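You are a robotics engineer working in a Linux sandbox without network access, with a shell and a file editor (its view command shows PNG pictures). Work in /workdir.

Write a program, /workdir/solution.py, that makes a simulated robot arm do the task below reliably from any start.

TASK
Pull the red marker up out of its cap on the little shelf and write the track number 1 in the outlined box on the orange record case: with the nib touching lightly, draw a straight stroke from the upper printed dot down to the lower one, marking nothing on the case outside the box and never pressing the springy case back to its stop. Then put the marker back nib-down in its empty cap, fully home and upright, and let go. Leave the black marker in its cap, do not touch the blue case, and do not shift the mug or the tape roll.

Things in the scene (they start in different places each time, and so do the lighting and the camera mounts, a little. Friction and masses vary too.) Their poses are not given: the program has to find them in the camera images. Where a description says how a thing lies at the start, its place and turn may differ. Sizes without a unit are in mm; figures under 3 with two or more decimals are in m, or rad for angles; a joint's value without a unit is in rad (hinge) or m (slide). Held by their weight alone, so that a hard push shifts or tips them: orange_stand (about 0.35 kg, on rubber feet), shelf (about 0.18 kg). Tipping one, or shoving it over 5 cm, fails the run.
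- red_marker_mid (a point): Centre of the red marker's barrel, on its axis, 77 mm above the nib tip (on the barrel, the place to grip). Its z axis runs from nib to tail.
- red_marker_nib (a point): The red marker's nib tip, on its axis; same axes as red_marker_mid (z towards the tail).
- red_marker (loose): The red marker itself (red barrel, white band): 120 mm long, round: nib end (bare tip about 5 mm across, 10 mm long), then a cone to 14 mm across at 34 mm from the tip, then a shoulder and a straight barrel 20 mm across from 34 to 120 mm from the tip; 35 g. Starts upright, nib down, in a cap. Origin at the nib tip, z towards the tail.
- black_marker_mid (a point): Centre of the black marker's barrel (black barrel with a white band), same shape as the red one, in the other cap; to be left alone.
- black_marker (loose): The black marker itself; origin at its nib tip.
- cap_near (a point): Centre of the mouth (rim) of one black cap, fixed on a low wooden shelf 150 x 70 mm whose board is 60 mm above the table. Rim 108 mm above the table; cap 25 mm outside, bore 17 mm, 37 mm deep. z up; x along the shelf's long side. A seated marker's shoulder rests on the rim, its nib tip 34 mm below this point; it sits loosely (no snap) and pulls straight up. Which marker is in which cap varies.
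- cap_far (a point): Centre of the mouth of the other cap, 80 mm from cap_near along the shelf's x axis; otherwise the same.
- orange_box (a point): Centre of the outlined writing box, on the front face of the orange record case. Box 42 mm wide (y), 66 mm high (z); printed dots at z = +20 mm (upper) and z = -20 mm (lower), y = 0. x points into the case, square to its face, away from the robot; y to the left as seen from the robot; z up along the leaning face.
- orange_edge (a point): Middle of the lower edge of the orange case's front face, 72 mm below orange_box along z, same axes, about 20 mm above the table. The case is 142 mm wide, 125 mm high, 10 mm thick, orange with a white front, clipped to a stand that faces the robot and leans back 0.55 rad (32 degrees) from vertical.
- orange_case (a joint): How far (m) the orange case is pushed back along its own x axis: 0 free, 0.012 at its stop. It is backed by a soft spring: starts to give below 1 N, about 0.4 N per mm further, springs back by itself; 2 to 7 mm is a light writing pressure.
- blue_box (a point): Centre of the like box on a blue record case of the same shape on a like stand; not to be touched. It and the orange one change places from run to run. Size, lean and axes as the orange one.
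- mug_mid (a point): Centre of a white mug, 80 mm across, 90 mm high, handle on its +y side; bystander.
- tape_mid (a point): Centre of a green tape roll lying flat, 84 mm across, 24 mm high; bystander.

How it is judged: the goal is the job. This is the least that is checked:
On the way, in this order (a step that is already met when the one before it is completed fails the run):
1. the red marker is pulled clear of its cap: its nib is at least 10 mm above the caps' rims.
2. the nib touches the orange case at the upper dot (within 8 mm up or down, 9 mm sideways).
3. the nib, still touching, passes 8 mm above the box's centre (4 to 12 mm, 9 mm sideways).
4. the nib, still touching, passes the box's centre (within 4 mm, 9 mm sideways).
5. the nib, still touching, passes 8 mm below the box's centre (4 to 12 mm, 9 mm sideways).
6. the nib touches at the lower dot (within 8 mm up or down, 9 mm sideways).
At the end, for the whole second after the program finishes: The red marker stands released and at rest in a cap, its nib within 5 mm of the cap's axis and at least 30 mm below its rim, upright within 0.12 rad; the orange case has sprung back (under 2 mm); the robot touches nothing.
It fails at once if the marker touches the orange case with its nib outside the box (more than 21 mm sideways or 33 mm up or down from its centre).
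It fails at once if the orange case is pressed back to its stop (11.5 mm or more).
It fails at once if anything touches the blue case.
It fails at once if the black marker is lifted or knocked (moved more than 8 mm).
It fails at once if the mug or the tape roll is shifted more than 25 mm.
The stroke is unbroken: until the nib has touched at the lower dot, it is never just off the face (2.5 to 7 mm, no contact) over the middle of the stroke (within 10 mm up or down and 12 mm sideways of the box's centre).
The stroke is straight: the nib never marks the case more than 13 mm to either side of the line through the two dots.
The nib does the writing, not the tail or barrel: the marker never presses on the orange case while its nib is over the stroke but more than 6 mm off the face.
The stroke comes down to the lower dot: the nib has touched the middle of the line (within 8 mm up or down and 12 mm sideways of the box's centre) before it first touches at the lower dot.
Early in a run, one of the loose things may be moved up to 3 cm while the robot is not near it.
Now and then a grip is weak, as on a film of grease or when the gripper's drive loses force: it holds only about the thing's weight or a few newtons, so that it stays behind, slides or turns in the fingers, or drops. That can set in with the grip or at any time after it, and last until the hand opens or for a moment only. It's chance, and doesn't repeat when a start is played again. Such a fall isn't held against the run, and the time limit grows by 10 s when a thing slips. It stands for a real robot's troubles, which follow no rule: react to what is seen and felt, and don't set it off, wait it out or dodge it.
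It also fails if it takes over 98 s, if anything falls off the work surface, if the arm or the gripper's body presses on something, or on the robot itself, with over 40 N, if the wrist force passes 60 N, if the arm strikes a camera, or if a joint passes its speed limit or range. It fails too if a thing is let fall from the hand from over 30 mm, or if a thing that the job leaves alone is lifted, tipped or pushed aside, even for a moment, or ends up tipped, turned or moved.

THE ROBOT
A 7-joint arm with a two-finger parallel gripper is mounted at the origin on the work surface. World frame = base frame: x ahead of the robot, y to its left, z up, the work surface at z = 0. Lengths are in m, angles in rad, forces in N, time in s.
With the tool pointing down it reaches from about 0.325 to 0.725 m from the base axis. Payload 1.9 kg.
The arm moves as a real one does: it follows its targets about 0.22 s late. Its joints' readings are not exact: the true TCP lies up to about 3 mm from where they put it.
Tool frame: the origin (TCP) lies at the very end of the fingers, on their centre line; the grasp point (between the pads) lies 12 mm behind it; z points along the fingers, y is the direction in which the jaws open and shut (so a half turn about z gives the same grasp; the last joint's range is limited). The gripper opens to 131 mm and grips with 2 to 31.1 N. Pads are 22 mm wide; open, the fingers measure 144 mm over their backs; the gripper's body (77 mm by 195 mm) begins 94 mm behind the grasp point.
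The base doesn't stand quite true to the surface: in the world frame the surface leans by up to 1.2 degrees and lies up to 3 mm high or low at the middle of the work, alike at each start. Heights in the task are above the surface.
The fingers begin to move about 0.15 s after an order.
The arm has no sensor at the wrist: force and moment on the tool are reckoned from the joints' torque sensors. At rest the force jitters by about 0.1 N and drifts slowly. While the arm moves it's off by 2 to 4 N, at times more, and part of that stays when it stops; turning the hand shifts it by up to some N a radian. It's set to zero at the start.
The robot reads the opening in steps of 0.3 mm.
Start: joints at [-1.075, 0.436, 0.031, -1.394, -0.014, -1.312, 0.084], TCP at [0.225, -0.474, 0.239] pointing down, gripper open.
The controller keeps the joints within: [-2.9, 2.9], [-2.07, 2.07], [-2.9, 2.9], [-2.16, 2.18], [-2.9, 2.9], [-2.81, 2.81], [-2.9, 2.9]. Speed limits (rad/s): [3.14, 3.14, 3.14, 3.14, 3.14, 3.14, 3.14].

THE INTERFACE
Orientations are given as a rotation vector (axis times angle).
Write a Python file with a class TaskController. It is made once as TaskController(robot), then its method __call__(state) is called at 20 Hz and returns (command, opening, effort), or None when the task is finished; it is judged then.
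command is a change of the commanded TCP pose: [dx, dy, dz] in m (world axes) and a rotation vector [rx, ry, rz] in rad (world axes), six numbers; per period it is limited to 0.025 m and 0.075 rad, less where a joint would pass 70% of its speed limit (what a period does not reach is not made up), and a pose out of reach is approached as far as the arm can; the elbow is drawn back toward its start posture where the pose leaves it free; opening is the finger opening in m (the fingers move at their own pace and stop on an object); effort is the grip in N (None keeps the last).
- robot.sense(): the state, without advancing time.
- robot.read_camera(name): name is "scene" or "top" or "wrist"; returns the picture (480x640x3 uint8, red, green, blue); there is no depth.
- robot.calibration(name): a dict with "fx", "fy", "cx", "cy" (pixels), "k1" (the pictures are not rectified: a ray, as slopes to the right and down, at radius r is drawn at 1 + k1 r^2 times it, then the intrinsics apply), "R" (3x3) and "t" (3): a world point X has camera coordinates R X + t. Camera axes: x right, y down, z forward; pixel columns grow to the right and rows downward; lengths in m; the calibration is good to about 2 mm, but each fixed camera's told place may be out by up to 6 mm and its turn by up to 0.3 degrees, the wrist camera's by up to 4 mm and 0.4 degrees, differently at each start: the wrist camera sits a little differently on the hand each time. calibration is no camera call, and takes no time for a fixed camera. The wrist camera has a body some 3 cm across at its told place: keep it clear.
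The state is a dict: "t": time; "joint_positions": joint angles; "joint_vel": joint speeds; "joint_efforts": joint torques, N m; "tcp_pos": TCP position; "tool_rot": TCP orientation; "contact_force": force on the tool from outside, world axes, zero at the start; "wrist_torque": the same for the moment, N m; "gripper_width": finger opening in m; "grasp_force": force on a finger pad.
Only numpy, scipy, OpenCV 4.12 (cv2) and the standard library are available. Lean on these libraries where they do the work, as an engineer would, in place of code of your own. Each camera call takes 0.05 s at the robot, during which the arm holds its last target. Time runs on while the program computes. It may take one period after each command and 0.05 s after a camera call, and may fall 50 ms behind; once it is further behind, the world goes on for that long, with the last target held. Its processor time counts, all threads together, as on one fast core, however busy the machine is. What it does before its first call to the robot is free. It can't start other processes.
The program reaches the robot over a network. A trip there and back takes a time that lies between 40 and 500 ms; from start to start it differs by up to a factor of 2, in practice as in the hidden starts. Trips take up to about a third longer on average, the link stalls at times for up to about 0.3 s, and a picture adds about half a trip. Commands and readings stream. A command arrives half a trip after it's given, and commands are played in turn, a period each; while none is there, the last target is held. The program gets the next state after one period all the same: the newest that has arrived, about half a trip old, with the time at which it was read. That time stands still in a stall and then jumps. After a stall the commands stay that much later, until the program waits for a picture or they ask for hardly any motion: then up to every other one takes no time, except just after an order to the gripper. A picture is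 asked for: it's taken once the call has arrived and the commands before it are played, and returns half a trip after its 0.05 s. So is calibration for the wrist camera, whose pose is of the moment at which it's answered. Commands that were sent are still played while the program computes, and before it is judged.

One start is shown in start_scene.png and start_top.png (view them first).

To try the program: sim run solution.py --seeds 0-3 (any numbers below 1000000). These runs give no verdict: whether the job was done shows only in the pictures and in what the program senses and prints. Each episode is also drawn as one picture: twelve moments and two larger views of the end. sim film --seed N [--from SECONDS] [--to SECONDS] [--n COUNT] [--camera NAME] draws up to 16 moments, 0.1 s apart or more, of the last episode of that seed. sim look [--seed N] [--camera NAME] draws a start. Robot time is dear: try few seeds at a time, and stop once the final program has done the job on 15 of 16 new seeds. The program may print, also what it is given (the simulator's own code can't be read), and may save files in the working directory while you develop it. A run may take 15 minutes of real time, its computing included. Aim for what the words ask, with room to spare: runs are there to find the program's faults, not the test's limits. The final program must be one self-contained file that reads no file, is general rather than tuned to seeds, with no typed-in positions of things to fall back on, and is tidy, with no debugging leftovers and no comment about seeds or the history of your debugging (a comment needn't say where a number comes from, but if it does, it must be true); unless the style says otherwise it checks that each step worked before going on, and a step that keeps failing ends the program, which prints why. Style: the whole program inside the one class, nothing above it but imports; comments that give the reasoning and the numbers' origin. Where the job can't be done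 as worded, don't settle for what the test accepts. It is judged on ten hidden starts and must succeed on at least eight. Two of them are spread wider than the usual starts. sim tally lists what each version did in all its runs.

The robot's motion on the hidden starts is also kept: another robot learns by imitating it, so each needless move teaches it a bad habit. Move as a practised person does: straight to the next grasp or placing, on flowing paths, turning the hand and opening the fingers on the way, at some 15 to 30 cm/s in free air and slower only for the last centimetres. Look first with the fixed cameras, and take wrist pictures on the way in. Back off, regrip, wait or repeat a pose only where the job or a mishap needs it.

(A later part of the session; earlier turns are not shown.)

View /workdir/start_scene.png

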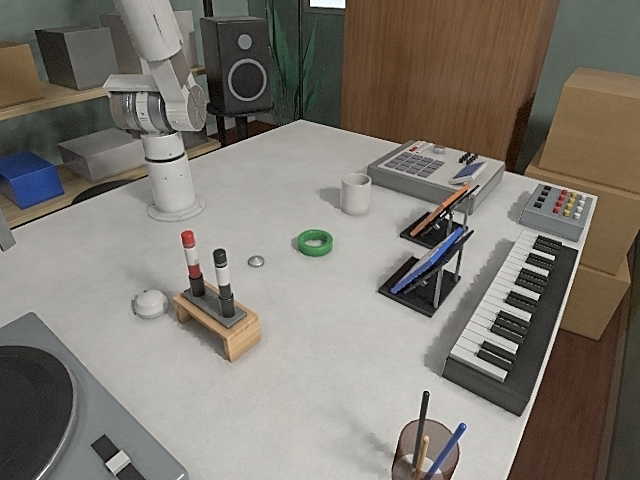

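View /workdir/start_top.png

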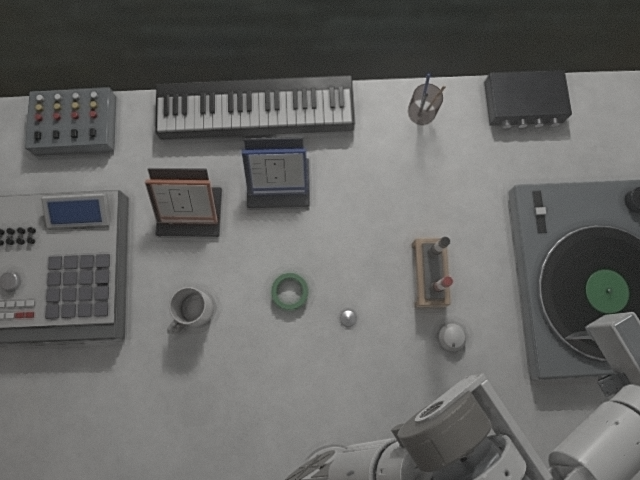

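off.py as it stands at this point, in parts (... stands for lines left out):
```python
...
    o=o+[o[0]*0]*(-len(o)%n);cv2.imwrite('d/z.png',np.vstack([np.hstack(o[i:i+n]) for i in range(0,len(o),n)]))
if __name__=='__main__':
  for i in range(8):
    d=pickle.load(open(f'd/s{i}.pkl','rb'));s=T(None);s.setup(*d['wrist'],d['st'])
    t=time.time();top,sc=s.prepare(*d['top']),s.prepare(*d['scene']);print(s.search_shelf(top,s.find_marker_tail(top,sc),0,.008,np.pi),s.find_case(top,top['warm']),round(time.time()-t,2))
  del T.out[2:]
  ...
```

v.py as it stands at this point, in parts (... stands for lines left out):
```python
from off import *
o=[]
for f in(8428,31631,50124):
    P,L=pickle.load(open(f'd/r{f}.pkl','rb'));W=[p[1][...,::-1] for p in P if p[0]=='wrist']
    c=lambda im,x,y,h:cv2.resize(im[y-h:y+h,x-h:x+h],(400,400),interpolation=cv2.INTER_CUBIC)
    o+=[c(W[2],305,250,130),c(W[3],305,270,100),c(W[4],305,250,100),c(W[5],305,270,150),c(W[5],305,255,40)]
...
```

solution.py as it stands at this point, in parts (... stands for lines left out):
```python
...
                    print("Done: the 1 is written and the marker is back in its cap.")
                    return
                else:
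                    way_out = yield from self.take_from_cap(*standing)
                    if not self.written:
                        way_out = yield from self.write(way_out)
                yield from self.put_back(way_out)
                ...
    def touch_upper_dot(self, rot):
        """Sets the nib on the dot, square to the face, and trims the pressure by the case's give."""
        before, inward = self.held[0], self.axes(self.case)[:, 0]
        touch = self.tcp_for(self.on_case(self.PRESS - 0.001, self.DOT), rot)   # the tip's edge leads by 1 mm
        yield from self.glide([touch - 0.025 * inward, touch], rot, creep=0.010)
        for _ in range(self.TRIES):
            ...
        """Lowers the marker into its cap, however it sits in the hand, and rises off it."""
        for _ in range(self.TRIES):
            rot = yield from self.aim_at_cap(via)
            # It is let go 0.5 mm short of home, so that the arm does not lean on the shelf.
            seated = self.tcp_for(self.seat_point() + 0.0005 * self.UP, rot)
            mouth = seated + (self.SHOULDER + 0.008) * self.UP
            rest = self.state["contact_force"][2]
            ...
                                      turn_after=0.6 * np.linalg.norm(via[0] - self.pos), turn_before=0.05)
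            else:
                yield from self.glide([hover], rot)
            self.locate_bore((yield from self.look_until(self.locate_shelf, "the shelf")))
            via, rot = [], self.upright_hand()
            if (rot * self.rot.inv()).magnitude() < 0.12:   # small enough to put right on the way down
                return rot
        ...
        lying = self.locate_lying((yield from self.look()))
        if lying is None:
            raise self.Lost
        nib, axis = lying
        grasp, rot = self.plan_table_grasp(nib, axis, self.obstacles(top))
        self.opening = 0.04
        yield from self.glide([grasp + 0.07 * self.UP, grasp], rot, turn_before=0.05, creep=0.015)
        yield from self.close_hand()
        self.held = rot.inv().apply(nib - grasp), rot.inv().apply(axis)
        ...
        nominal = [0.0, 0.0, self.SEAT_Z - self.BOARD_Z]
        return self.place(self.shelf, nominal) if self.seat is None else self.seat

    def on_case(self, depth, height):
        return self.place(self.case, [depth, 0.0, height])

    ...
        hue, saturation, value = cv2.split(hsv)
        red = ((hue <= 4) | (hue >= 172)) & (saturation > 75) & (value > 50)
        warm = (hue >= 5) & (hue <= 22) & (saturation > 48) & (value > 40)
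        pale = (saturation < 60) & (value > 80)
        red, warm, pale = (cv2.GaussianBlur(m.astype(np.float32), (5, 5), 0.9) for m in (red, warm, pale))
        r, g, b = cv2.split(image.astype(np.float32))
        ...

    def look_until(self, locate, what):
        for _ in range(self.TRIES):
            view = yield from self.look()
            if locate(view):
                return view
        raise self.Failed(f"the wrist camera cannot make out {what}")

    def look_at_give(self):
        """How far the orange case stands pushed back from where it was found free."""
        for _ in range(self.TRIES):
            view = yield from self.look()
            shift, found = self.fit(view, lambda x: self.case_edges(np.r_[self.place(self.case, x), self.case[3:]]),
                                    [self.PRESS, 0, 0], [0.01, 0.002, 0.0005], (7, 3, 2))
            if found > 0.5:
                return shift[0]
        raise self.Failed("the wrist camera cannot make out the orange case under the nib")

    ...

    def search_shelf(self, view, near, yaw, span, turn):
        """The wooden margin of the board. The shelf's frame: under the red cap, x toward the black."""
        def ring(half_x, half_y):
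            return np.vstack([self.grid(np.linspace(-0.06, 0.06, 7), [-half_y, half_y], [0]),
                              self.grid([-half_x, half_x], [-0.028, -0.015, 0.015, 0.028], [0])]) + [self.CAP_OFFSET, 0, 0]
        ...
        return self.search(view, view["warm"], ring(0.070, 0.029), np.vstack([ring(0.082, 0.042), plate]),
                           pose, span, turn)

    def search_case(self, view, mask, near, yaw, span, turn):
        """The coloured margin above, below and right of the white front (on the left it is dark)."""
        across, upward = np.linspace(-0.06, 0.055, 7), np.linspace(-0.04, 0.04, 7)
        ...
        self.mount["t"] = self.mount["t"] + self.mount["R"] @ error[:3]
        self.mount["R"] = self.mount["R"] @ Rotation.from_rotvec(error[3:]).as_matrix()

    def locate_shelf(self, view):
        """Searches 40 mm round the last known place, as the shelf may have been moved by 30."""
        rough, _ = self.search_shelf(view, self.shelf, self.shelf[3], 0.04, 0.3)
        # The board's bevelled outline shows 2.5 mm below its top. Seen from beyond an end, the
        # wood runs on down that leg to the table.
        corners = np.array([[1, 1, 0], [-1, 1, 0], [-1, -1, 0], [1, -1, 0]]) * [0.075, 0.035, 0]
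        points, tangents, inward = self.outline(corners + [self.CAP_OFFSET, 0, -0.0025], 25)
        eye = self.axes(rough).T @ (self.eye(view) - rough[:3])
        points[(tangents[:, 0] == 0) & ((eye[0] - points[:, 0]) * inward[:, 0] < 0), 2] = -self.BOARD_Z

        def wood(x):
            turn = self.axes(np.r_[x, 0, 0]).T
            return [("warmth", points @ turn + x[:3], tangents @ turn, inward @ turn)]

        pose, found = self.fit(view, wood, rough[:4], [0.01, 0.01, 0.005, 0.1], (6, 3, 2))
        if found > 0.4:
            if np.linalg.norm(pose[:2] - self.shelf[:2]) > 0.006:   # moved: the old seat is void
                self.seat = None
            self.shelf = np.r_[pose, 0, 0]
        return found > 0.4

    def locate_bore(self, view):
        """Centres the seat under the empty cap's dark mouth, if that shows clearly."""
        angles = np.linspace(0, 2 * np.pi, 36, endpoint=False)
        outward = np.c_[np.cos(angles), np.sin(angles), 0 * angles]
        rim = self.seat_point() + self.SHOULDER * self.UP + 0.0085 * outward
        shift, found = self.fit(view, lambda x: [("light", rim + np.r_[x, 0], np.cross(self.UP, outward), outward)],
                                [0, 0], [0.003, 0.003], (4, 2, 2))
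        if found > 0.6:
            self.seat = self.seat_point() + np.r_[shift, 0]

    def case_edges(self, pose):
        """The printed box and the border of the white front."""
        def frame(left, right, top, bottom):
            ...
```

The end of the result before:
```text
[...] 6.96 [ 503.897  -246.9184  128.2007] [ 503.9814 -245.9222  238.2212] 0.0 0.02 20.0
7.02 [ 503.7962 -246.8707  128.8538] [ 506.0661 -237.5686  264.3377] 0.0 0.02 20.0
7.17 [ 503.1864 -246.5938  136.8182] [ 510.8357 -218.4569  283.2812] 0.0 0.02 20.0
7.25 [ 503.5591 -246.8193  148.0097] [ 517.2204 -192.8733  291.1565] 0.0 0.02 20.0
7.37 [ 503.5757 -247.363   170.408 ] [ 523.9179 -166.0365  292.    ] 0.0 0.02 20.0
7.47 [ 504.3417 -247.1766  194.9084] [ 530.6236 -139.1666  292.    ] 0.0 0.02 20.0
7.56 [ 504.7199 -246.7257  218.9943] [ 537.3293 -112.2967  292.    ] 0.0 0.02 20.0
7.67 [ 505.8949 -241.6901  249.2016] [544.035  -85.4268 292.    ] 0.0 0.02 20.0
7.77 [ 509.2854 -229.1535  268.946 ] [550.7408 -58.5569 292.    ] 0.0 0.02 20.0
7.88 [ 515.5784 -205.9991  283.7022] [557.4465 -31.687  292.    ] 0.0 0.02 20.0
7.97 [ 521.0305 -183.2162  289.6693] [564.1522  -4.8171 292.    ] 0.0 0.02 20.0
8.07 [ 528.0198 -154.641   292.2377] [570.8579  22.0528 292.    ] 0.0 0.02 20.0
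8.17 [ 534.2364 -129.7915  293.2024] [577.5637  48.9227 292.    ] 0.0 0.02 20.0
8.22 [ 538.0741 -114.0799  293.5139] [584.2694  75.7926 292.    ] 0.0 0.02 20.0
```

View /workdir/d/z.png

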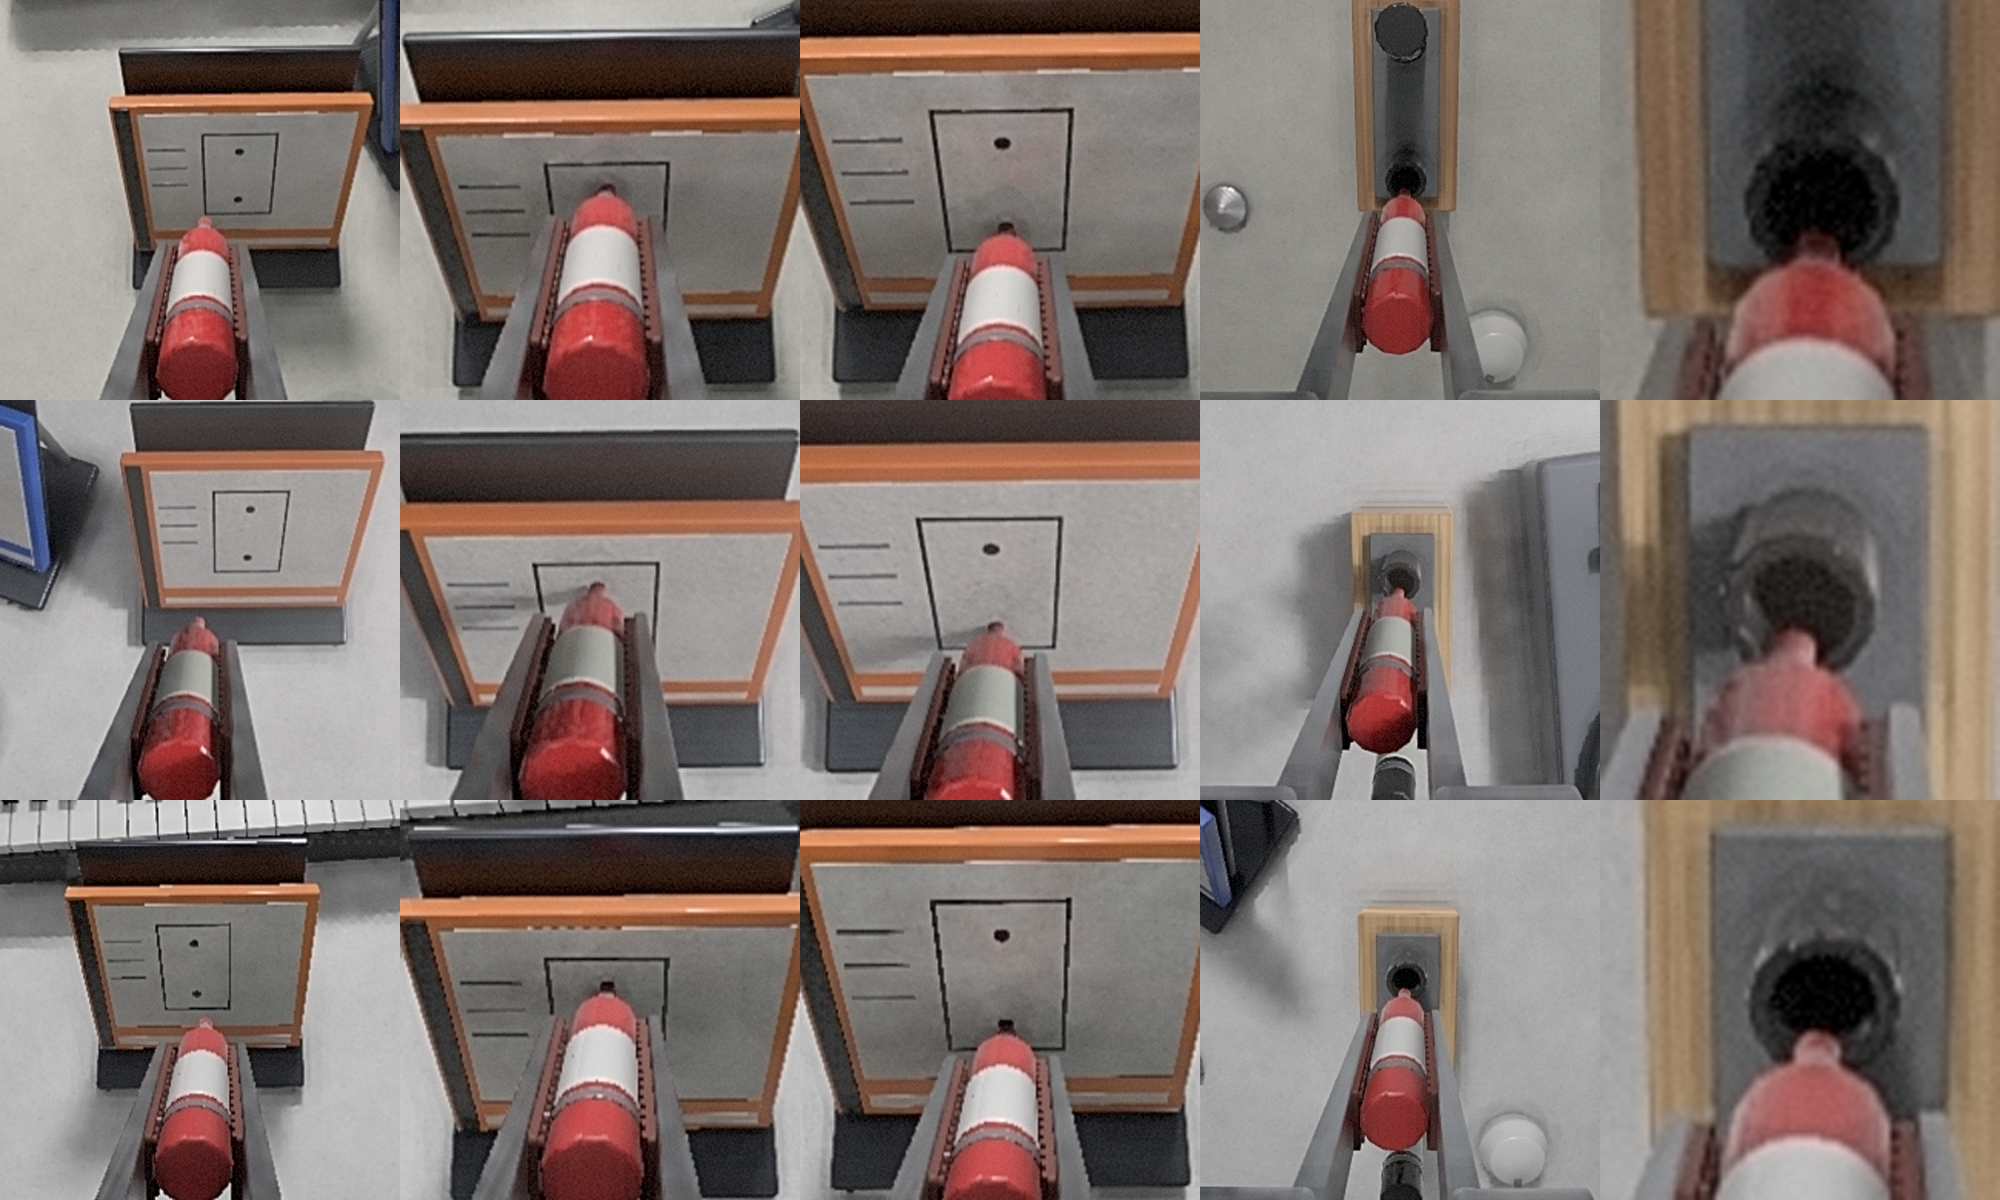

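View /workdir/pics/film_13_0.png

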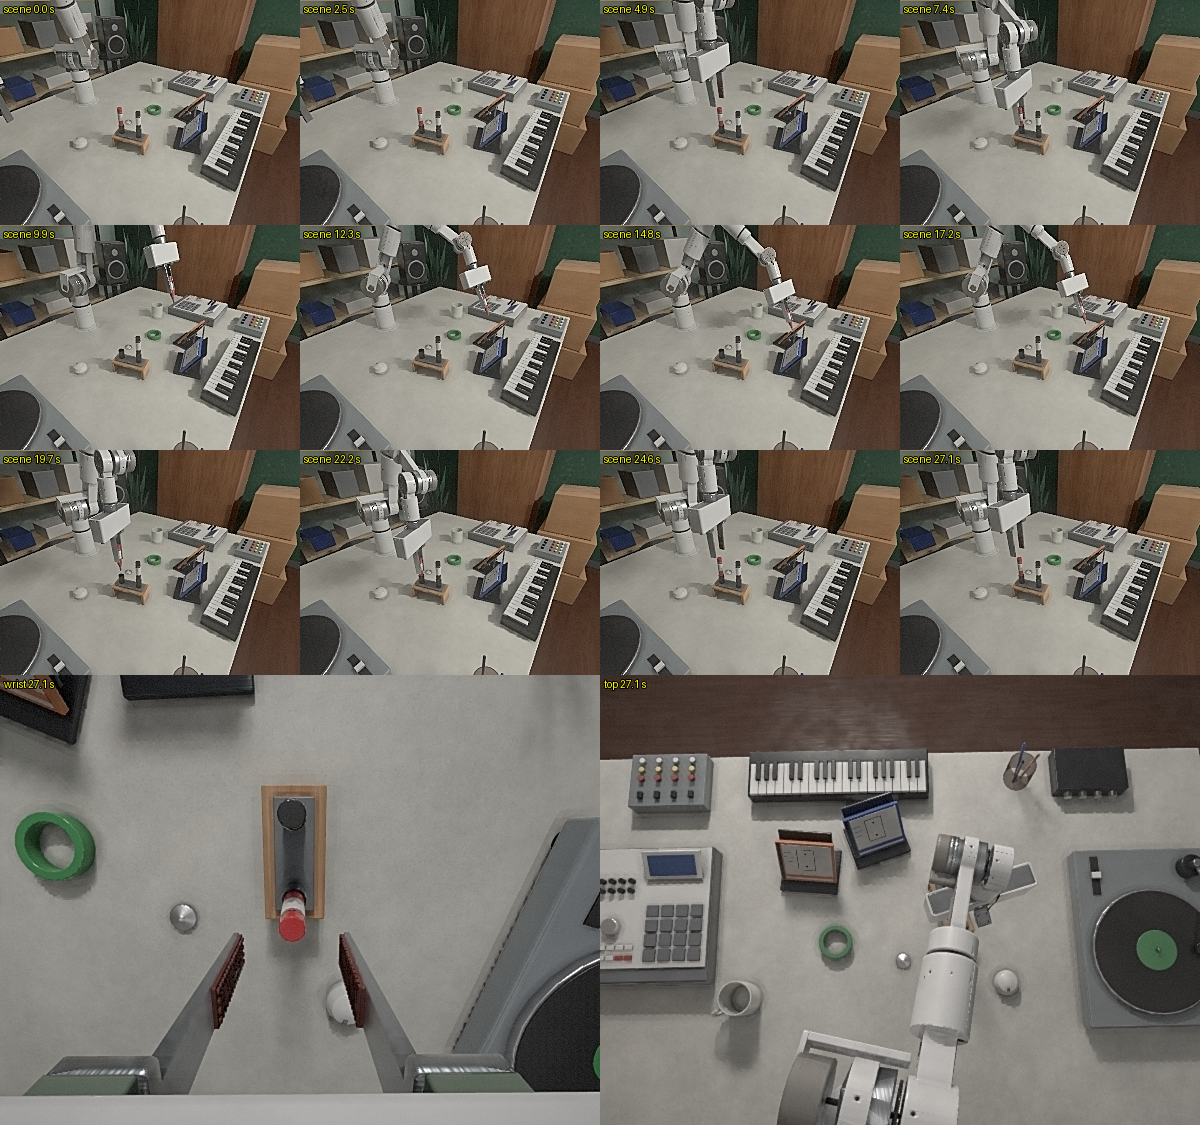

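```bash
cd /workdir; cat > ed.py <<'E'
s=open('solution.py').read()
def R(a,b):
    global s
    assert a in s,a
    s=s.replace(a,b);open('solution.py','w').write(s)
def B(a,b,c): i=s.index(a);R(s[i:s.index(b,i)],c)
E
python3 - <<'E'
from ed import *
B("    def locate_shelf","    def case_edges",'''    def locate_shelf(self, view):
        """Keeps the known place if the shelf still fits it; else searches 40 mm round (it may move 30)."""
        if self.seat is not None:
            pose, found = self.fit_shelf(view, self.shelf)
            if found > 0.6 and np.linalg.norm(pose[:2] - self.shelf[:2]) < 0.004:
                return True
        pose, found = self.fit_shelf(view, self.search_shelf(view, self.shelf, self.shelf[3], 0.04, 0.3)[0])
        if found < 0.55:
            return False
        if self.seat is not None:
            self.seat[:2] += (pose - self.shelf)[:2]
        self.shelf = pose
        return True

    def fit_shelf(self, view, rough):
        """The board's bevelled outline shows 2.5 mm below its top."""
        corners = np.array([[1, 1, 0], [-1, 1, 0], [-1, -1, 0], [1, -1, 0]]) * [0.075, 0.035, 0]
        points, tangents, inward = self.outline(corners + [self.CAP_OFFSET, 0, -0.0025], 25)
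        # Seen from beyond an end, the wood runs on down that leg to the table.
        eye = self.axes(rough).T @ (self.eye(view) - rough[:3])
        points[(tangents[:, 0] == 0) & ((eye[0] - points[:, 0]) * inward[:, 0] < 0), 2] = -self.BOARD_Z

        def wood(x):
            turn = self.axes(np.r_[x, 0, 0]).T
            return [("warmth", points @ turn + x[:3], tangents @ turn, inward @ turn)]

        pose, found = self.fit(view, wood, rough[:4], [0.01, 0.01, 0.005, 0.1], (8, 3, 2))
        return np.r_[pose, 0, 0], found

''')
R('''            self.locate_bore((yield from self.look_until(self.locate_shelf, "the shelf")))
''','''            view = yield from self.look()
            # The cap is taken to be where the marker came out, unless the shelf is seen to have
            # moved. Its outline can be told only from above.
            if rot.apply(self.UP)[2] < -0.99:
                self.locate_shelf(view)
''')
B("        def ring(half_x","    def search_case",'''        along, centre = np.linspace(-0.06, 0.06, 7), np.array([self.CAP_OFFSET, 0, 0])
        margin = np.vstack([self.grid(along, [-0.029, 0.029], [0]),
                            self.grid([-0.070, 0.070], [-0.028, -0.015, 0.015, 0.028], [0])])
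        table_and_plate = np.vstack([self.grid(along, [-0.042, 0.042], [0]),
                                     self.grid([-0.082, 0.082], [-0.028, 0.028], [0]),
                                     self.grid([-0.058, -0.052, 0.052, 0.058], [-0.016, 0.016], [0])])
        return self.search(view, view["warm"], margin + centre, table_and_plate + centre,
                           np.r_[near[:2], self.BOARD_Z, yaw, 0, 0], span, turn)

''')
R("(saturation < 60) & (value > 80)","(saturation < 65) & (value > 50)")
R("self.PRESS - 0.001, self.DOT), rot)   # the tip's edge leads by 1 mm","self.PRESS, self.DOT), rot)")
R("let go 0.5 mm short of home, so that the arm does not lean on the shelf","sent 2 mm short of home, about the measuring error, so as not to lean on the shelf")
R("0.0005 * self.UP","0.002 * self.UP")
R('''                else:
                    way_out = yield from self.take_from_cap''','''                elif self.state["t"] > 80:   # a whole round takes about 20 s of the 98
                    raise self.Failed("there is no time left for another try")
                else:
                    way_out = yield from self.take_from_cap''')
R('''        nib, axis = lying
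''','''        nib, axis = lying
        middle = nib + self.MIDDLE * axis
        nib[2] += max(0.0, self.table_height(middle) + self.RADIUS - middle[2])
''')
R('''    def on_case(''','''    def table_height(self, point):
        """The surface has its height from the seat and its lean from the case that stands on it."""
        normal = self.axes(self.case) @ [-np.sin(self.LEAN), 0, np.cos(self.LEAN)]
        seat = self.seat_point()
        return seat[2] - self.SEAT_Z - normal[:2] @ (point - seat)[:2]

    def on_case(''')
E
python3 off.py | grep -v "\[\[.*\], \[.*\], \[" | cut -c1-150
cat > hook.txt <<'E'
    n=0;done=False;weak=False
    def hook(s,st,c):
        mode=MODE[int(abs(s.pics[1][2]['t'][0])*1e6)]
        if s.done or s.held is None:
            if s.n: s.done=True
            return c
        y=st['tcp_pos'][1]-s.seat[1]; k=sum(p[0]=='wrist' for p in s.pics)
        if mode=='drop' and(y>.02 or s.n) or mode=='dropcase' and k>=3 or mode=='stay':
            s.n+=1
            if s.n<(22 if mode=='stay' else 10): return c[0],.023,c[2]
        if mode=='slide' and y>.05:
            s.n+=1
            if s.n<2: return c[0],.0205,2.
        if mode=='soft' and k>=3: s.n+=1;return c[0],c[1],2.
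        if mode=='softstroke' and k>=4: s.n+=1;return c[0],c[1],2.
        return c
E
python3 -c "
import pickle
print([int(abs(pickle.load(open(f'd/s{i}.pkl','rb'))['top'][1]['t'][0])*1e6) for i in range(8)])" | tee ids
(cat solution.py wrap.txt hook.txt; echo "MODE=dict(zip($(cat ids),['drop','softstroke','slide','stay','none','dropcase','none','drop']))") > dev.py; sim run dev.py --seeds 0-3
```

```text
   [ 0.0009  0.0015 -0.0037  0.0025  0.001  -0.0014] 0.97 30ms [[0.0], [0.0]]
(array([ 0.4675, -0.1434,  0.06  ,  0.3   ,  0.    ,  0.    ]), 0.8017828938363192) (array([ 0.6234,  0.2419,  0.0814, -0.1   ,  0.55  ,  0.    ]), 0.
   [ 0.0014 -0.0023 -0.003   0.0002  0.0007  0.0002] 0.99 26ms [[0.0], [0.06]]
(array([ 0.578 , -0.3366,  0.06  ,  3.025 ,  0.    ,  0.    ]), 0.5497645044970405) (array([ 0.616 , -0.027 ,  0.0814,  0.275 ,  0.55  ,  0.    ]), 0.
   [ 0.0002  0.0011 -0.0018 -0.0039  0.001   0.0035] 0.96 32ms [[0.0], [0.0]]
(array([ 0.5101, -0.2457,  0.06  , -3.175 ,  0.    ,  0.    ]), 0.7652023756855015) (array([ 0.6879,  0.2178,  0.0814, -0.075 ,  0.55  ,  0.    ]), 0.
   [ 0.0032  0.0004 -0.0041  0.0006  0.0004  0.0002] 0.97 30ms [[0.0], [0.0]]
(array([ 0.4409, -0.3147,  0.06  , -0.025 ,  0.    ,  0.    ]), 0.7468875330003841) (array([ 0.7187, -0.0452,  0.0814,  0.15  ,  0.55  ,  0.    ]), 0.
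   [ 0.0038  0.0005  0.0007  0.0008  0.0003 -0.0011] 0.97 27ms [[0.0], [0.0]]
(array([ 0.6157, -0.2212,  0.06  ,  3.1   ,  0.    ,  0.    ]), 0.7582654829655604) (array([ 0.6553,  0.1679,  0.0814, -0.05  ,  0.55  ,  0.    ]), 0.
   [ 0.0059  0.0014 -0.0008 -0.0024  0.0013  0.0029] 0.99 27ms [[0.0], [0.0]]
(array([ 0.4256, -0.1653,  0.06  , -0.05  ,  0.    ,  0.    ]), 0.7798343720650293) (array([0.5773, 0.0637, 0.0814, 0.    , 0.55  , 0.    ]), 0.844473
   [ 0.0029  0.0016 -0.0053  0.0007  0.0003 -0.0004] 0.99 34ms [[0.0], [0.0]]
(array([ 0.5982, -0.3652,  0.06  ,  2.75  ,  0.    ,  0.    ]), 0.6730835116602314) (array([0.5393, 0.3208, 0.0814, 0.05  , 0.55  , 0.    ]), 0.861684
   [ 0.0028 -0.0005 -0.0033 -0.0003 -0.0002 -0.0005] 0.99 32ms [[0.0], [0.0]]
(array([ 0.3511, -0.3233,  0.06  , -0.15  ,  0.    ,  0.    ]), 0.7730913951184392) (array([ 0.6305, -0.0453,  0.0814,  0.    ,  0.55  ,  0.    ]), 0.
   [ 0.0031  0.0004 -0.0037  0.0004  0.0005  0.0004] 0.99 16ms [[0.0], [0.0]]
pre
   [ 0.4373 -0.3101  0.0607 -0.051 ] 0.87 8ms [[0.0, -0.13, 0.12, 0.0]]
at
   [ 0.4367 -0.3106  0.0603 -0.0523] 0.88 8ms [[0.13, -0.13, 0.13, -0.12]]
grip
lift
   [ 0.4373 -0.3107  0.0607 -0.0503] 1.00 7ms [[0.0, None, 0.0, 0.0]]
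high
   [ 0.4366 -0.3106  0.0617 -0.0515] 1.00 8ms [[0.12, -0.13, 0.13, 0.0]]
far
   [ 0.7389 -0.0529  0.0739  0.1363  0.5895 -0.0008] 0.98 21ms [[0.44, 0.0, None, 0.0], [0.5, 0.0, None, -0.12]]
h50
   [ 0.7378 -0.0532  0.0745  0.1321  0.5683 -0.0073] 1.00 20ms [[0.0, -0.12, 0.0, 0.0], [0.0, 0.0, 0.06, 0.0]]
h22
   [ 0.7384 -0.0531  0.0756  0.1338  0.5676 -0.0057] 1.00 19ms [[0.0, 0.0, None, 0.0], [0.0, 0.0, 0.13, 0.0]]
h22l
   [ 0.7377 -0.0536  0.0754  0.1336  0.5666 -0.0055] 1.00 20ms [[-0.13, 0.0, 0.0, 0.0], [-0.19, 0.0, 0.12, 0.0]]
back
   [ 0.437  -0.3107  0.0587 -0.0505] 1.00 8ms [[0.0, None, 0.0, 0.0]]
   [ 0.0037  0.0005  0.001   0.0006  0.0006 -0.001 ] 0.99 18ms [[0.0], [0.0]]
pre
   [ 0.6169 -0.2227  0.0558  3.0937] 0.89 13ms [[-0.12, 0.0, -0.12, 0.06]]
at
   [ 0.6176 -0.2231  0.0577  3.0917] 0.86 9ms [[0.13, -0.12, 0.12, -0.25]]
grip
lift
   [ 0.6172 -0.2244  0.0567  3.0855] 1.00 9ms [[0.12, 0.0, 0.0, None]]
high
   [ 0.6166 -0.2237  0.0564  3.0891] 1.00 8ms [[0.0, 0.0, 0.0, None]]
far
   [ 0.6795  0.1584  0.0728 -0.0574  0.5855 -0.0005] 1.00 18ms [[0.37, 0.06, None, -0.19], [0.37, 0.0, None, -0.13]]
h50
   [ 0.6788  0.1583  0.0743 -0.0702  0.5722 -0.0104] 1.00 20ms [[0.0, 0.0, 0.0, 0.0], [0.0, 0.0, 0.06, 0.0]]
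h22
   [ 0.6796  0.1594  0.0757 -0.0692  0.5673 -0.0107] 1.00 21ms [[0.0, -0.12, None, 0.0], [0.0, 0.0, 0.25, 0.0]]
h22l
   [ 0.6796  0.1596  0.0762 -0.0704  0.5653 -0.0107] 1.00 21ms [[-0.25, -0.12, 0.06, 0.0], [-0.25, -0.06, 0.13, 0.0]]
back
   [ 0.6181 -0.2239  0.0563  3.0921] 1.00 8ms [[0.0, 0.0, 0.0, None]]
[8428, 31631, 50124, 10811, 30296, 52535, 13067, 35558]
seed 0: ran (67.63 s, 0.07 s of it while the program computed)
  peaks (forces smoothed over 0.04 s; joint_speed as a share of its limit): {'wrist_N': 16.81, 'joint_speed': 0.48}
  printed:
          calibrate_mount [ 0.9  1.5 -3.7  2.5  1.1 -1.4] 0.97
    5.7 wrist F[-9.1 -4.7 -0.9] g0.0 w59.9 q6 -1.23 [ 0.4 -2.8  2.2]
          fit_shelf [ 461.3 -144.8   58.2  290. ] 0.86
          locate_marker [ 463.  -144.4   71.3    3.5    0.2] 0.89
    The marker has slipped out of the fingers.
    11.9 top F[-6.4 -2.1 -4.1] g0.0 w59.9 q6 -0.75 [-0.1 -0.1 -0. ]
          locate_marker [ 317.2  108.6    9.7 1543.5   -8.2] 0.99
    15.6 wrist F[ -5.9 -12.2  -0.8] g0.0 w59.9 q6 -0.98 [-0.1 -0.1 -0. ]
          locate_marker [ 310.3  103.2    5.9 1541.6   -8.8] 0.99
    22.7 wrist F[-6.2 -6.8 -4.8] g20.0 w19.6 q6 -1.55 [ 0.  -0.   0.1]
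          locate_marker [ -0.7   0.4  -5.  918.3] 0.78
    29.5 wrist F[-7.6 -3.7 -0.3] g0.0 w59.9 q6 -1.23 [-0.2 -0.  -0. ]
          fit_shelf [ 460.3 -145.    58.3  288.8] 0.87
          locate_marker [ 461.2 -144.8   71.6    2.2    1.4] 0.90
    35.8 wrist F[-5.7 -1.8 -2.4] g12.3 w19.6 q6 -0.67 [ 0.2  0.1 -0.1]
          locate_marker [  0.4   0.2 -23.7  19.7] 0.85
          locate_case [620.2 222.8  75.9 -92.3 572.8  -7.3] 1.00
    37.9 wrist F[-6.7 -2.4 -1.7] g20.0 w19.6 q6 -0.55 [0.  0.  0.1]
          locate_marker [  0.5   0.3 -24.   81.8] 0.88
          look_at_give [ 1.9 -0.   0.2] 1.00
    No sound stroke with this grip: the marker goes back for a new one.
    42.1 wrist F[-7.6 -3.5 -1.6] g20.0 w19.6 q6 -1.04 [-0.  -0.1 -0.2]
          locate_marker [  0.4   0.3 -23.7  73.1] 0.88
          fit_shelf [ 459.5 -144.3   57.1  283.1] 1.00
    46.7 wrist F[-8.5 -3.6 -0.7] g0.0 w59.9 q6 -1.23 [ 0.2 -0.   0.3]
          fit_shelf [ 459.4 -144.3   58.5  284. ] 0.87
          locate_marker [ 462.  -144.    71.1    3.2   -2.1] 0.85
    52.7 wrist F[-5.7 -2.9 -4.2] g20.0 w19.6 q6 -0.64 [-0.2  0.1 -0.2]
          locate_marker [  1.1   0.2 -24.5  18.2] 0.84
          locate_case [620.1 222.9  75.9 -93.1 570.4  -8.2] 1.00
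    54.9 wrist F[-8.3 -1.8 -1.2] g20.0 w19.6 q6 -0.56 [0.  0.3 0.1]
          locate_marker [  1.3   0.3 -24.8  27.6] 0.88
          look_at_give [ 4.1 -0.2  0.3] 1.00
    57.2 wrist F[-7.2 -2.3 -1.4] g20.0 w19.6 q6 -0.46 [-0.3 -0.5 -0.4]
          locate_marker [  1.2   0.3 -24.8  23.4] 0.88
          look_at_give [4.  0.  0.5] 1.00
    61.5 wrist F[-7.8 -4.8 -0.9] g20.0 w19.6 q6 -1.10 [0.4 0.2 0.3]
          locate_marker [  1.1   0.4 -24.6  18.5] 0.88
          fit_shelf [ 459.7 -144.2   56.8  284.8] 1.00
    66.2 wrist F[-8.  -4.3 -1.2] g0.0 w59.9 q6 -1.23 [ 0.2 -0.   0.2]
          fit_shelf [ 459.5 -144.3   58.8  283.9] 0.87
          locate_marker [ 462.2 -144.1   71.4    2.6   -0.2] 0.85
    Done: the 1 is written and the marker is back in its cap.
    d/r8428.pkl
seed 1: ran (56.37 s, 0.3 s of it while the program computed)
  peaks (forces smoothed over 0.04 s; joint_speed as a share of its limit): {'wrist_N': 2.44, 'joint_speed': 0.36}
  printed:
          calibrate_mount [ 1.4 -2.3 -3.   0.1  0.8  0.2] 1.00
    4.6 wrist F[ 1.1  5.6 -0.9] g0.0 w59.9 q6 -1.54 [ 0.3 -2.9  2.3]
          fit_shelf [ 577.3 -347.4   56.9 3011.8] 0.79
          locate_marker [ 581.5 -347.8   71.4    4.1    6.8] 0.86
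    10.1 wrist F[-0.2  6.   1.8] g20.0 w19.6 q6 -0.69 [ 0.2  0.1 -0. ]
          locate_marker [  0.9   0.3 -24.3  20.9] 0.75
          locate_case [643.3 -49.1  76.3 281.2 572.3  -3. ] 1.00
    12.2 wrist F[-1.4  5.   1.9] g20.0 w19.6 q6 -0.65 [-0.3 -0.  -0.1]
          locate_marker [  0.9   0.2 -24.1  28.8] 0.79
          look_at_give [ 4.3 -0.5  0.7] 1.00
    14.5 wrist F[0.6 6.6 0.8] g2.0 w19.9 q6 -0.55 [ 0.  -0.1 -0.1]
          locate_marker [  2.3   0.3 -24.1 144.9] 0.79
          look_at_give [-0.3  0.1  0.4] 1.00
    No sound stroke with this grip: the marker goes back for a new one.
    18.1 wrist F[1.4 5.6 0.5] g2.0 w19.9 q6 -1.22 [0.2 0.1 0.1]
          locate_marker [  2.5   0.3 -24.4 142.1] 0.79
    22.3 wrist F[2.3 4.5 0.1] g0.0 w59.9 q6 -1.57 [ 0.3  0.5 -0.1]
          fit_shelf [ 571.9 -346.2   48.6 3023.2] 0.69
          fit_shelf [ 571.9 -346.3   48.6 3022.9] 0.67
          locate_marker [ 580.8 -347.4   71.8    6.5    7.6] 0.84
    27.7 wrist F[-0.1  5.2  0.9] g12.9 w19.6 q6 -0.66 [-0.3 -0.5  0.2]
          locate_marker [  0.7   0.1 -22.7 -12.4] 0.77
          locate_case [643.4 -49.2  76.4 281.8 573.2  -4.4] 1.00
    29.7 wrist F[-0.   6.7  0.7] g12.9 w19.6 q6 -0.58 [ 0.1 -0.1  0.1]
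          locate_marker [  0.1   0.2 -22.1  86.8] 0.74
          look_at_give [ 0.2 -0.3  0.6] 1.00
    No sound stroke with this grip: the marker goes back for a new one.
    33.3 wrist F[0.7 4.6 1. ] g12.9 w19.6 q6 -1.31 [-0.2  0.1 -0.2]
          locate_marker [  0.4   0.2 -22.3  87.8] 0.66
          fit_shelf [ 576.8 -347.7   58.6 3017.4] 1.00
          fit_shelf [ 576.9 -347.7   59.2 3016.9] 1.00
    37.4 wrist F[ 2.4  3.7 -0.5] g0.0 w59.9 q6 -1.57 [ 0.3  0.5 -0.1]
          fit_shelf [ 572.8 -346.1   50.2 3022.2] 0.60
          fit_shelf [ 572.9 -346.1   50.3 3022.3] 0.61
          locate_marker [ 580.5 -347.6   71.6    6.2    7.8] 0.83
    42.9 wrist F[-0.5  6.1  1.4] g20.0 w19.6 q6 -0.66 [-0.3 -0.5  0.2]
          locate_marker [  1.3   0.1 -24.2  26.9] 0.65
          locate_case [643.3 -49.2  76.5 279.1 571.3  -5.8] 1.00
    44.9 wrist F[-2.2  5.1  2.7] g20.0 w19.6 q6 -0.59 [-0.1 -0.2  0.1]
          locate_marker [  0.8   0.2 -23.   27.3] 0.76
          look_at_give [ 4.9 -0.3  0.7] 1.00
    47.2 wrist F[-1.9  4.8  3.2] g20.0 w19.6 q6 -0.49 [-0.1  0.1 -0.2]
          locate_marker [  1.    0.1 -23.4  28.6] 0.78
          look_at_give [ 4.8 -0.2  0.5] 1.00
    50.8 wrist F[1.7 4.  1.7] g20.0 w19.6 q6 -1.40 [0.2 0.  0.1]
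          locate_marker [  1.1   0.  -23.7  22.9] 0.71
          fit_shelf [ 577.  -346.9   58.4 3015.3] 0.86
          fit_shelf [ 577.  -346.9   58.8 3015.6] 0.87
    54.9 wrist F[ 1.8  4.9 -1. ] g0.0 w59.9 q6 -1.57 [ 0.   0.  -0.1]
          fit_shelf [ 572.2 -345.7   50.4 3026.3] 0.63
          fit_shelf [ 572.2 -345.7   50.5 3026.4] 0.63
          locate_marker [ 580.9 -347.8   71.8    5.6    8.9] 0.86
    Done: the 1 is written and the marker is back in its cap.
    d/r31631.pkl
seed 2: ran (24.97 s, 0.17 s of it while the program computed)
  peaks (forces smoothed over 0.04 s; joint_speed as a share of its limit): {'wrist_N': 2.12, 'joint_speed': 0.28}
  printed:
          calibrate_mount [ 0.2  1.1 -1.9 -4.   1.   3.4] 0.96
    4.4 wrist F[0.1 0.3 1.6] g0.0 w59.9 q6 -1.32 [ 0.3 -2.8  2.2]
          fit_shelf [  500.5  -247.4    59.5 -3190.7] 0.89
          locate_marker [ 503.2 -247.2   72.9    6.3    3.8] 0.83
    10.8 wrist F[-0.6  1.  -0. ] g20.0 w19.6 q6 -0.55 [-0.   0.1 -0. ]
          locate_marker [  0.2   0.3 -20.6  16.9] 0.74
          locate_case [696.4 225.   74.3 -69.2 573.6 -11.8] 1.00
    12.7 wrist F[-1.6  1.   2. ] g20.0 w19.6 q6 -0.51 [0.1 0.2 0.3]
          locate_marker [  0.2   0.4 -20.6  22.7] 0.85
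          look_at_give [ 5.1 -0.   0.9] 1.00
    14.7 wrist F[-0.5  1.9  1.3] g20.0 w19.6 q6 -0.40 [-0.5 -0.4 -0.6]
          locate_marker [  0.1   0.3 -20.6  19.7] 0.87
          look_at_give [4.6 0.1 1.1] 1.00
    19.4 wrist F[-0.3  2.2  0.3] g20.0 w19.6 q6 -1.21 [0.4 0.2 0.3]
          locate_marker [  0.1   0.3 -20.5  15.4] 0.83
          fit_shelf [  500.5  -247.5    58.6 -3194.3] 1.00
    23.5 wrist F[-0.6  0.5 -0. ] g0.0 w59.9 q6 -1.32 [0.1 0.  0.1]
          fit_shelf [  500.5  -247.6    59.7 -3192. ] 0.90
          locate_marker [ 503.2 -247.1   72.6    1.8    5.9] 0.85
    Done: the 1 is written and the marker is back in its cap.
    d/r50124.pkl
seed 3: ran (15.42 s, 0.06 s of it while the program computed)
  peaks (forces smoothed over 0.04 s; joint_speed as a share of its limit): {'wrist_N': 1.0, 'joint_speed': 0.21}
  printed:
          calibrate_mount [ 3.2  0.4 -4.1  0.7  0.3  0.2] 1.00
    4.5 wrist F[-3.1 -0.1 -1.6] g0.0 w59.9 q6 -1.29 [ 0.3 -2.8  2.2]
          fit_shelf [ 436.9 -310.5   60.1  -51.1] 0.86
          locate_marker [ 438.6 -310.4   73.5    6.3    4.9] 0.88
    The marker has slipped out of the fingers.
    9.2 top F[-2.3  0.  -2.3] g0.0 w59.9 q6 -0.95 [ 0. -0. -0.]
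    9.8 scene F[-2.2  0.1 -2.2] g0.0 w59.9 q6 -0.95 [0.1 0.  0. ]
    13.5 top F[-0.4 -0.1 -2.3] g0.0 w59.9 q6 -1.32 [0.  0.1 0.1]
    14.0 scene F[-0.5  0.1 -2.4] g0.0 w59.9 q6 -1.32 [0. 0. 0.]
    Giving up: the fallen marker is not to be seen lying on the table.
    d/r10811.pkl
seed 0 drawn, picture: /workdir/pics/film_17_0.png
seed 1 drawn, picture: /workdir/pics/film_17_1.png
seed 2 drawn, picture: /workdir/pics/film_17_2.png
seed 3 drawn, picture: /workdir/pics/film_17_3.png
4 run
```

View /workdir/pics/film_17_0.png

```bash
cd /workdir; cat > rp.py <<'E'
from off import *
def replay(f):
    P,L=pickle.load(open(f'd/r{f}.pkl','rb'))
    for p in P[6:]:
        if p[0]!='wrist':continue
        s=T(None);s.__dict__.update(p[3]);yield s,p[1],p[2]
E
cat > v.py <<'E'
from rp import *
for f in(8428,31631,10811):
    P,L=pickle.load(open(f'd/r{f}.pkl','rb'));g=0;print(f)
    for st,p,op in L:
        if abs(st['grasp_force']-g)>1 or (f==10811 and 6.5<st['t']<8.5): g=st['grasp_force'];print(' %.2f g%.1f w%.1f'%(st['t'],g,st['gripper_width']*1e3),st['tcp_pos'])
for s,im,st in replay(31631):
    if s.held is None: s.fit_shelf(s.view(im,st),s.shelf)
sheet(T.out,4)
E
python3 v.py
```

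View /workdir/d/z.png

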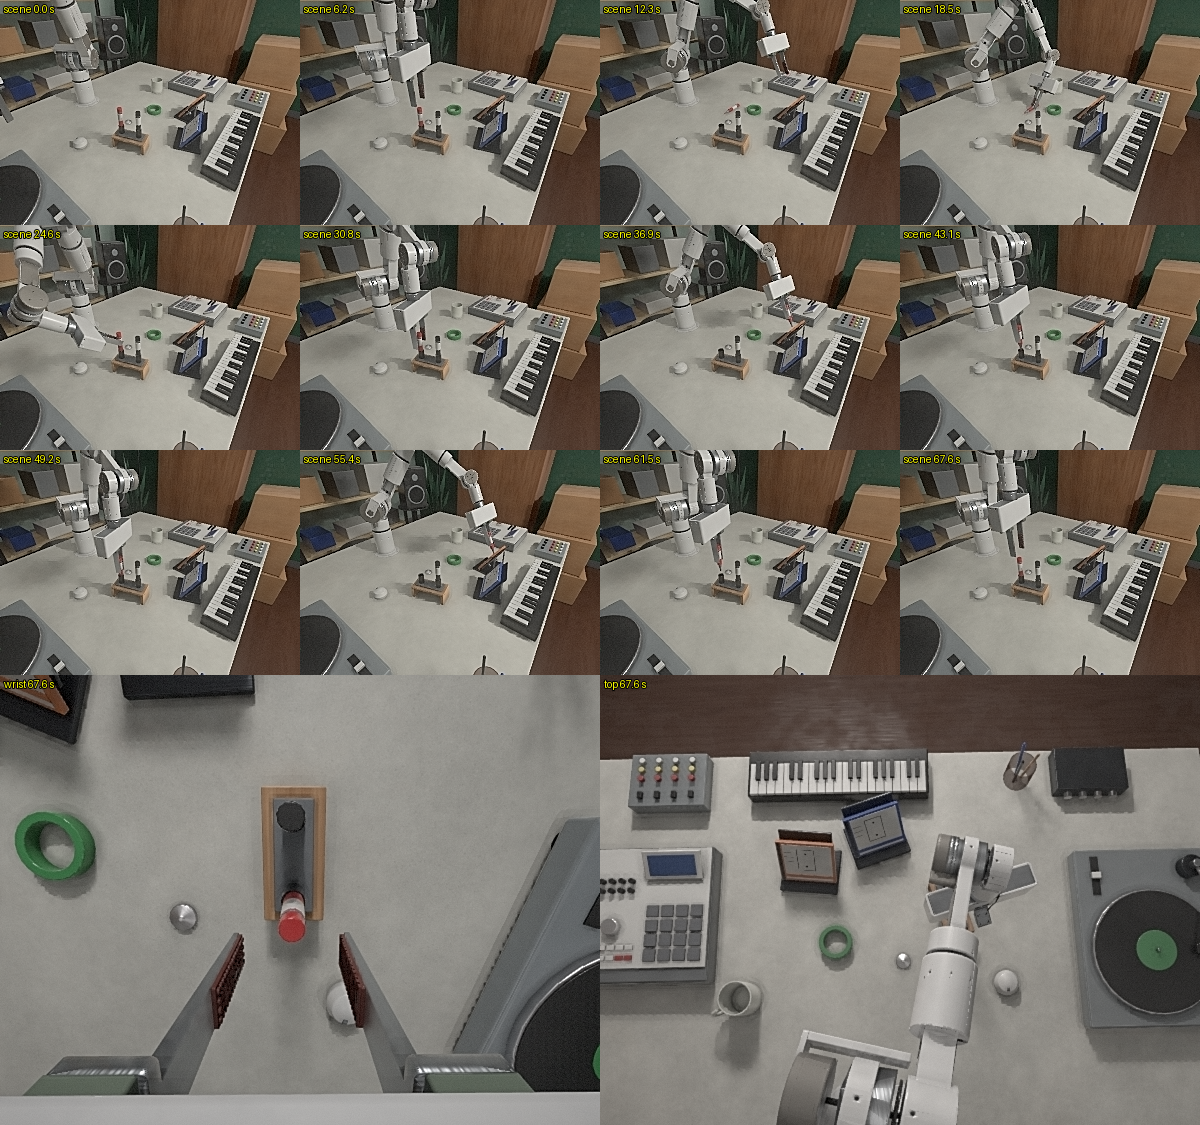

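```text
8428
 7.58 g20.0 w19.6 [ 0.463  -0.1444  0.1264]
 9.10 g11.2 w19.6 [ 0.4776 -0.0921  0.2868]
 9.16 g3.7 w19.9 [ 0.4816 -0.0774  0.2898]
 9.24 g20.2 w19.6 [ 0.4868 -0.0553  0.2917]
 9.59 g0.0 w21.3 [0.51   0.0378 0.2935]
 17.74 g2.7 w40.0 [0.3107 0.1032 0.0099]
 17.82 g4.8 w40.0 [0.3107 0.1032 0.0097]
 17.94 g6.0 w40.0 [0.3107 0.1032 0.0096]
 17.99 g7.3 w36.4 [0.3093 0.1031 0.0095]
 18.08 g6.1 w20.1 [0.3076 0.1019 0.0096]
 18.13 g22.1 w19.6 [0.3079 0.1017 0.0095]
 18.85 g20.0 w19.6 [0.3102 0.1031 0.0122]
 26.07 g0.0 w24.0 [ 0.4639 -0.1409  0.1468]
 31.33 g17.6 w19.6 [ 0.4618 -0.1447  0.1269]
 31.38 g20.0 w19.6 [ 0.4618 -0.1447  0.1269]
 32.55 g13.4 w19.6 [ 0.4615 -0.1444  0.1918]
 32.63 g12.4 w19.6 [ 0.462  -0.1442  0.2134]
 37.23 g20.0 w19.6 [0.61   0.2245 0.1391]
 44.49 g0.0 w28.2 [ 0.465  -0.1437  0.1266]
 48.52 g20.0 w19.6 [ 0.4622 -0.1442  0.1262]
 63.82 g0.0 w24.0 [ 0.4632 -0.1443  0.1255]
31631
 6.42 g20.0 w19.6 [ 0.5816 -0.347   0.1262]
 12.59 g2.0 w19.9 [ 0.6386 -0.0503  0.1397]
 20.14 g20.0 w19.6 [ 0.5827 -0.3474  0.1261]
 20.25 g0.0 w20.1 [ 0.5828 -0.3475  0.126 ]
 24.07 g20.0 w19.6 [ 0.5811 -0.3473  0.1273]
 24.26 g15.0 w19.6 [ 0.5811 -0.3473  0.1273]
 24.29 g13.4 w19.6 [ 0.5811 -0.3473  0.1273]
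 35.50 g0.0 w24.3 [ 0.5829 -0.3478  0.1278]
 39.24 g20.0 w19.6 [ 0.5807 -0.3475  0.1271]
 52.85 g4.3 w19.9 [ 0.5809 -0.347   0.1271]
 52.90 g0.0 w25.4 [ 0.5809 -0.347   0.1264]
10811
 6.27 g20.0 w19.6 [ 0.4388 -0.3098  0.1284]
 6.55 g20.0 w19.6 [ 0.439  -0.3099  0.1284]
 6.60 g20.0 w19.6 [ 0.4391 -0.3099  0.1284]
 6.65 g20.0 w19.6 [ 0.4391 -0.3099  0.1284]
 6.72 g20.0 w19.6 [ 0.4392 -0.31    0.1286]
 6.77 g0.0 w21.0 [ 0.4391 -0.31    0.1291]
 6.82 g0.0 w22.4 [ 0.439  -0.3098  0.1302]
 6.86 g0.0 w22.6 [ 0.4387 -0.3096  0.1319]
 6.91 g0.0 w22.9 [ 0.4386 -0.3096  0.1357]
 6.94 g0.0 w22.9 [ 0.4387 -0.3097  0.1392]
 6.99 g0.0 w22.9 [ 0.4389 -0.3098  0.1459]
 7.04 g0.0 w22.9 [ 0.439  -0.3099  0.154 ]
 7.09 g0.0 w22.9 [ 0.439  -0.3101  0.1635]
 7.16 g0.0 w22.9 [ 0.4391 -0.3104  0.1784]
 7.21 g0.0 w22.9 [ 0.4394 -0.3104  0.1909]
 7.22 g0.0 w22.9 [ 0.4395 -0.3104  0.193 ]
 7.27 g0.0 w22.9 [ 0.4399 -0.3103  0.206 ]
 7.32 g0.0 w22.9 [ 0.4404 -0.31    0.2192]
 7.38 g0.0 w22.9 [ 0.4417 -0.3087  0.2346]
 7.44 g0.0 w22.9 [ 0.4449 -0.3054  0.2514]
 7.49 g0.0 w22.9 [ 0.4491 -0.3007  0.2627]
 7.53 g0.0 w22.9 [ 0.4539 -0.2952  0.2706]
 7.58 g0.0 w22.9 [ 0.4606 -0.2872  0.278 ]
 7.63 g0.0 w22.9 [ 0.468  -0.2777  0.2831]
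 7.70 g0.0 w22.9 [ 0.4784 -0.2648  0.2871]
 7.75 g0.0 w22.9 [ 0.4867 -0.2553  0.2889]
 7.79 g0.0 w22.9 [ 0.4935 -0.2469  0.2898]
 7.84 g0.0 w18.2 [ 0.502  -0.2365  0.2905]
 7.91 g0.0 w6.9 [ 0.5135 -0.2226  0.2911]
 7.96 g0.0 w2.5 [ 0.5222 -0.2122  0.2914]
 7.99 g0.0 w1.1 [ 0.528  -0.2052  0.2915]
 8.04 g0.0 w0.6 [ 0.5368 -0.1947  0.2917]
 8.10 g0.0 w0.6 [ 0.5471 -0.1824  0.2918]
 8.14 g0.0 w0.6 [ 0.5544 -0.1736  0.2919]
 8.18 g0.0 w0.6 [ 0.5618 -0.1648  0.2919]
 8.23 g0.0 w0.6 [ 0.5706 -0.1542  0.292 ]
 8.24 g0.0 w0.6 [ 0.5721 -0.1525  0.292 ]
 8.29 g0.0 w0.6 [ 0.5809 -0.142   0.292 ]
 8.42 g0.0 w1.9 [ 0.5983 -0.1184  0.2919]
 8.44 g0.0 w5.2 [ 0.6003 -0.1159  0.2919]
 8.49 g0.0 w13.8 [ 0.6032 -0.1128  0.292 ]
   [ 0.5762 -0.3364  0.0517  3.0344] 0.33 19ms [[None, 0.0, None, 0.13]]
   [ 0.5719 -0.3462  0.0486  3.0232] 0.69 21ms [[-0.75, 0.25, -1.25, 0.38]]
   [ 0.5728 -0.3461  0.0502  3.0222] 0.60 17ms [[-0.75, 0.44, -1.0, 0.5]]
   [ 0.5722 -0.3457  0.0504  3.0263] 0.63 17ms [[-0.75, 0.56, -1.0, 0.62]]
```

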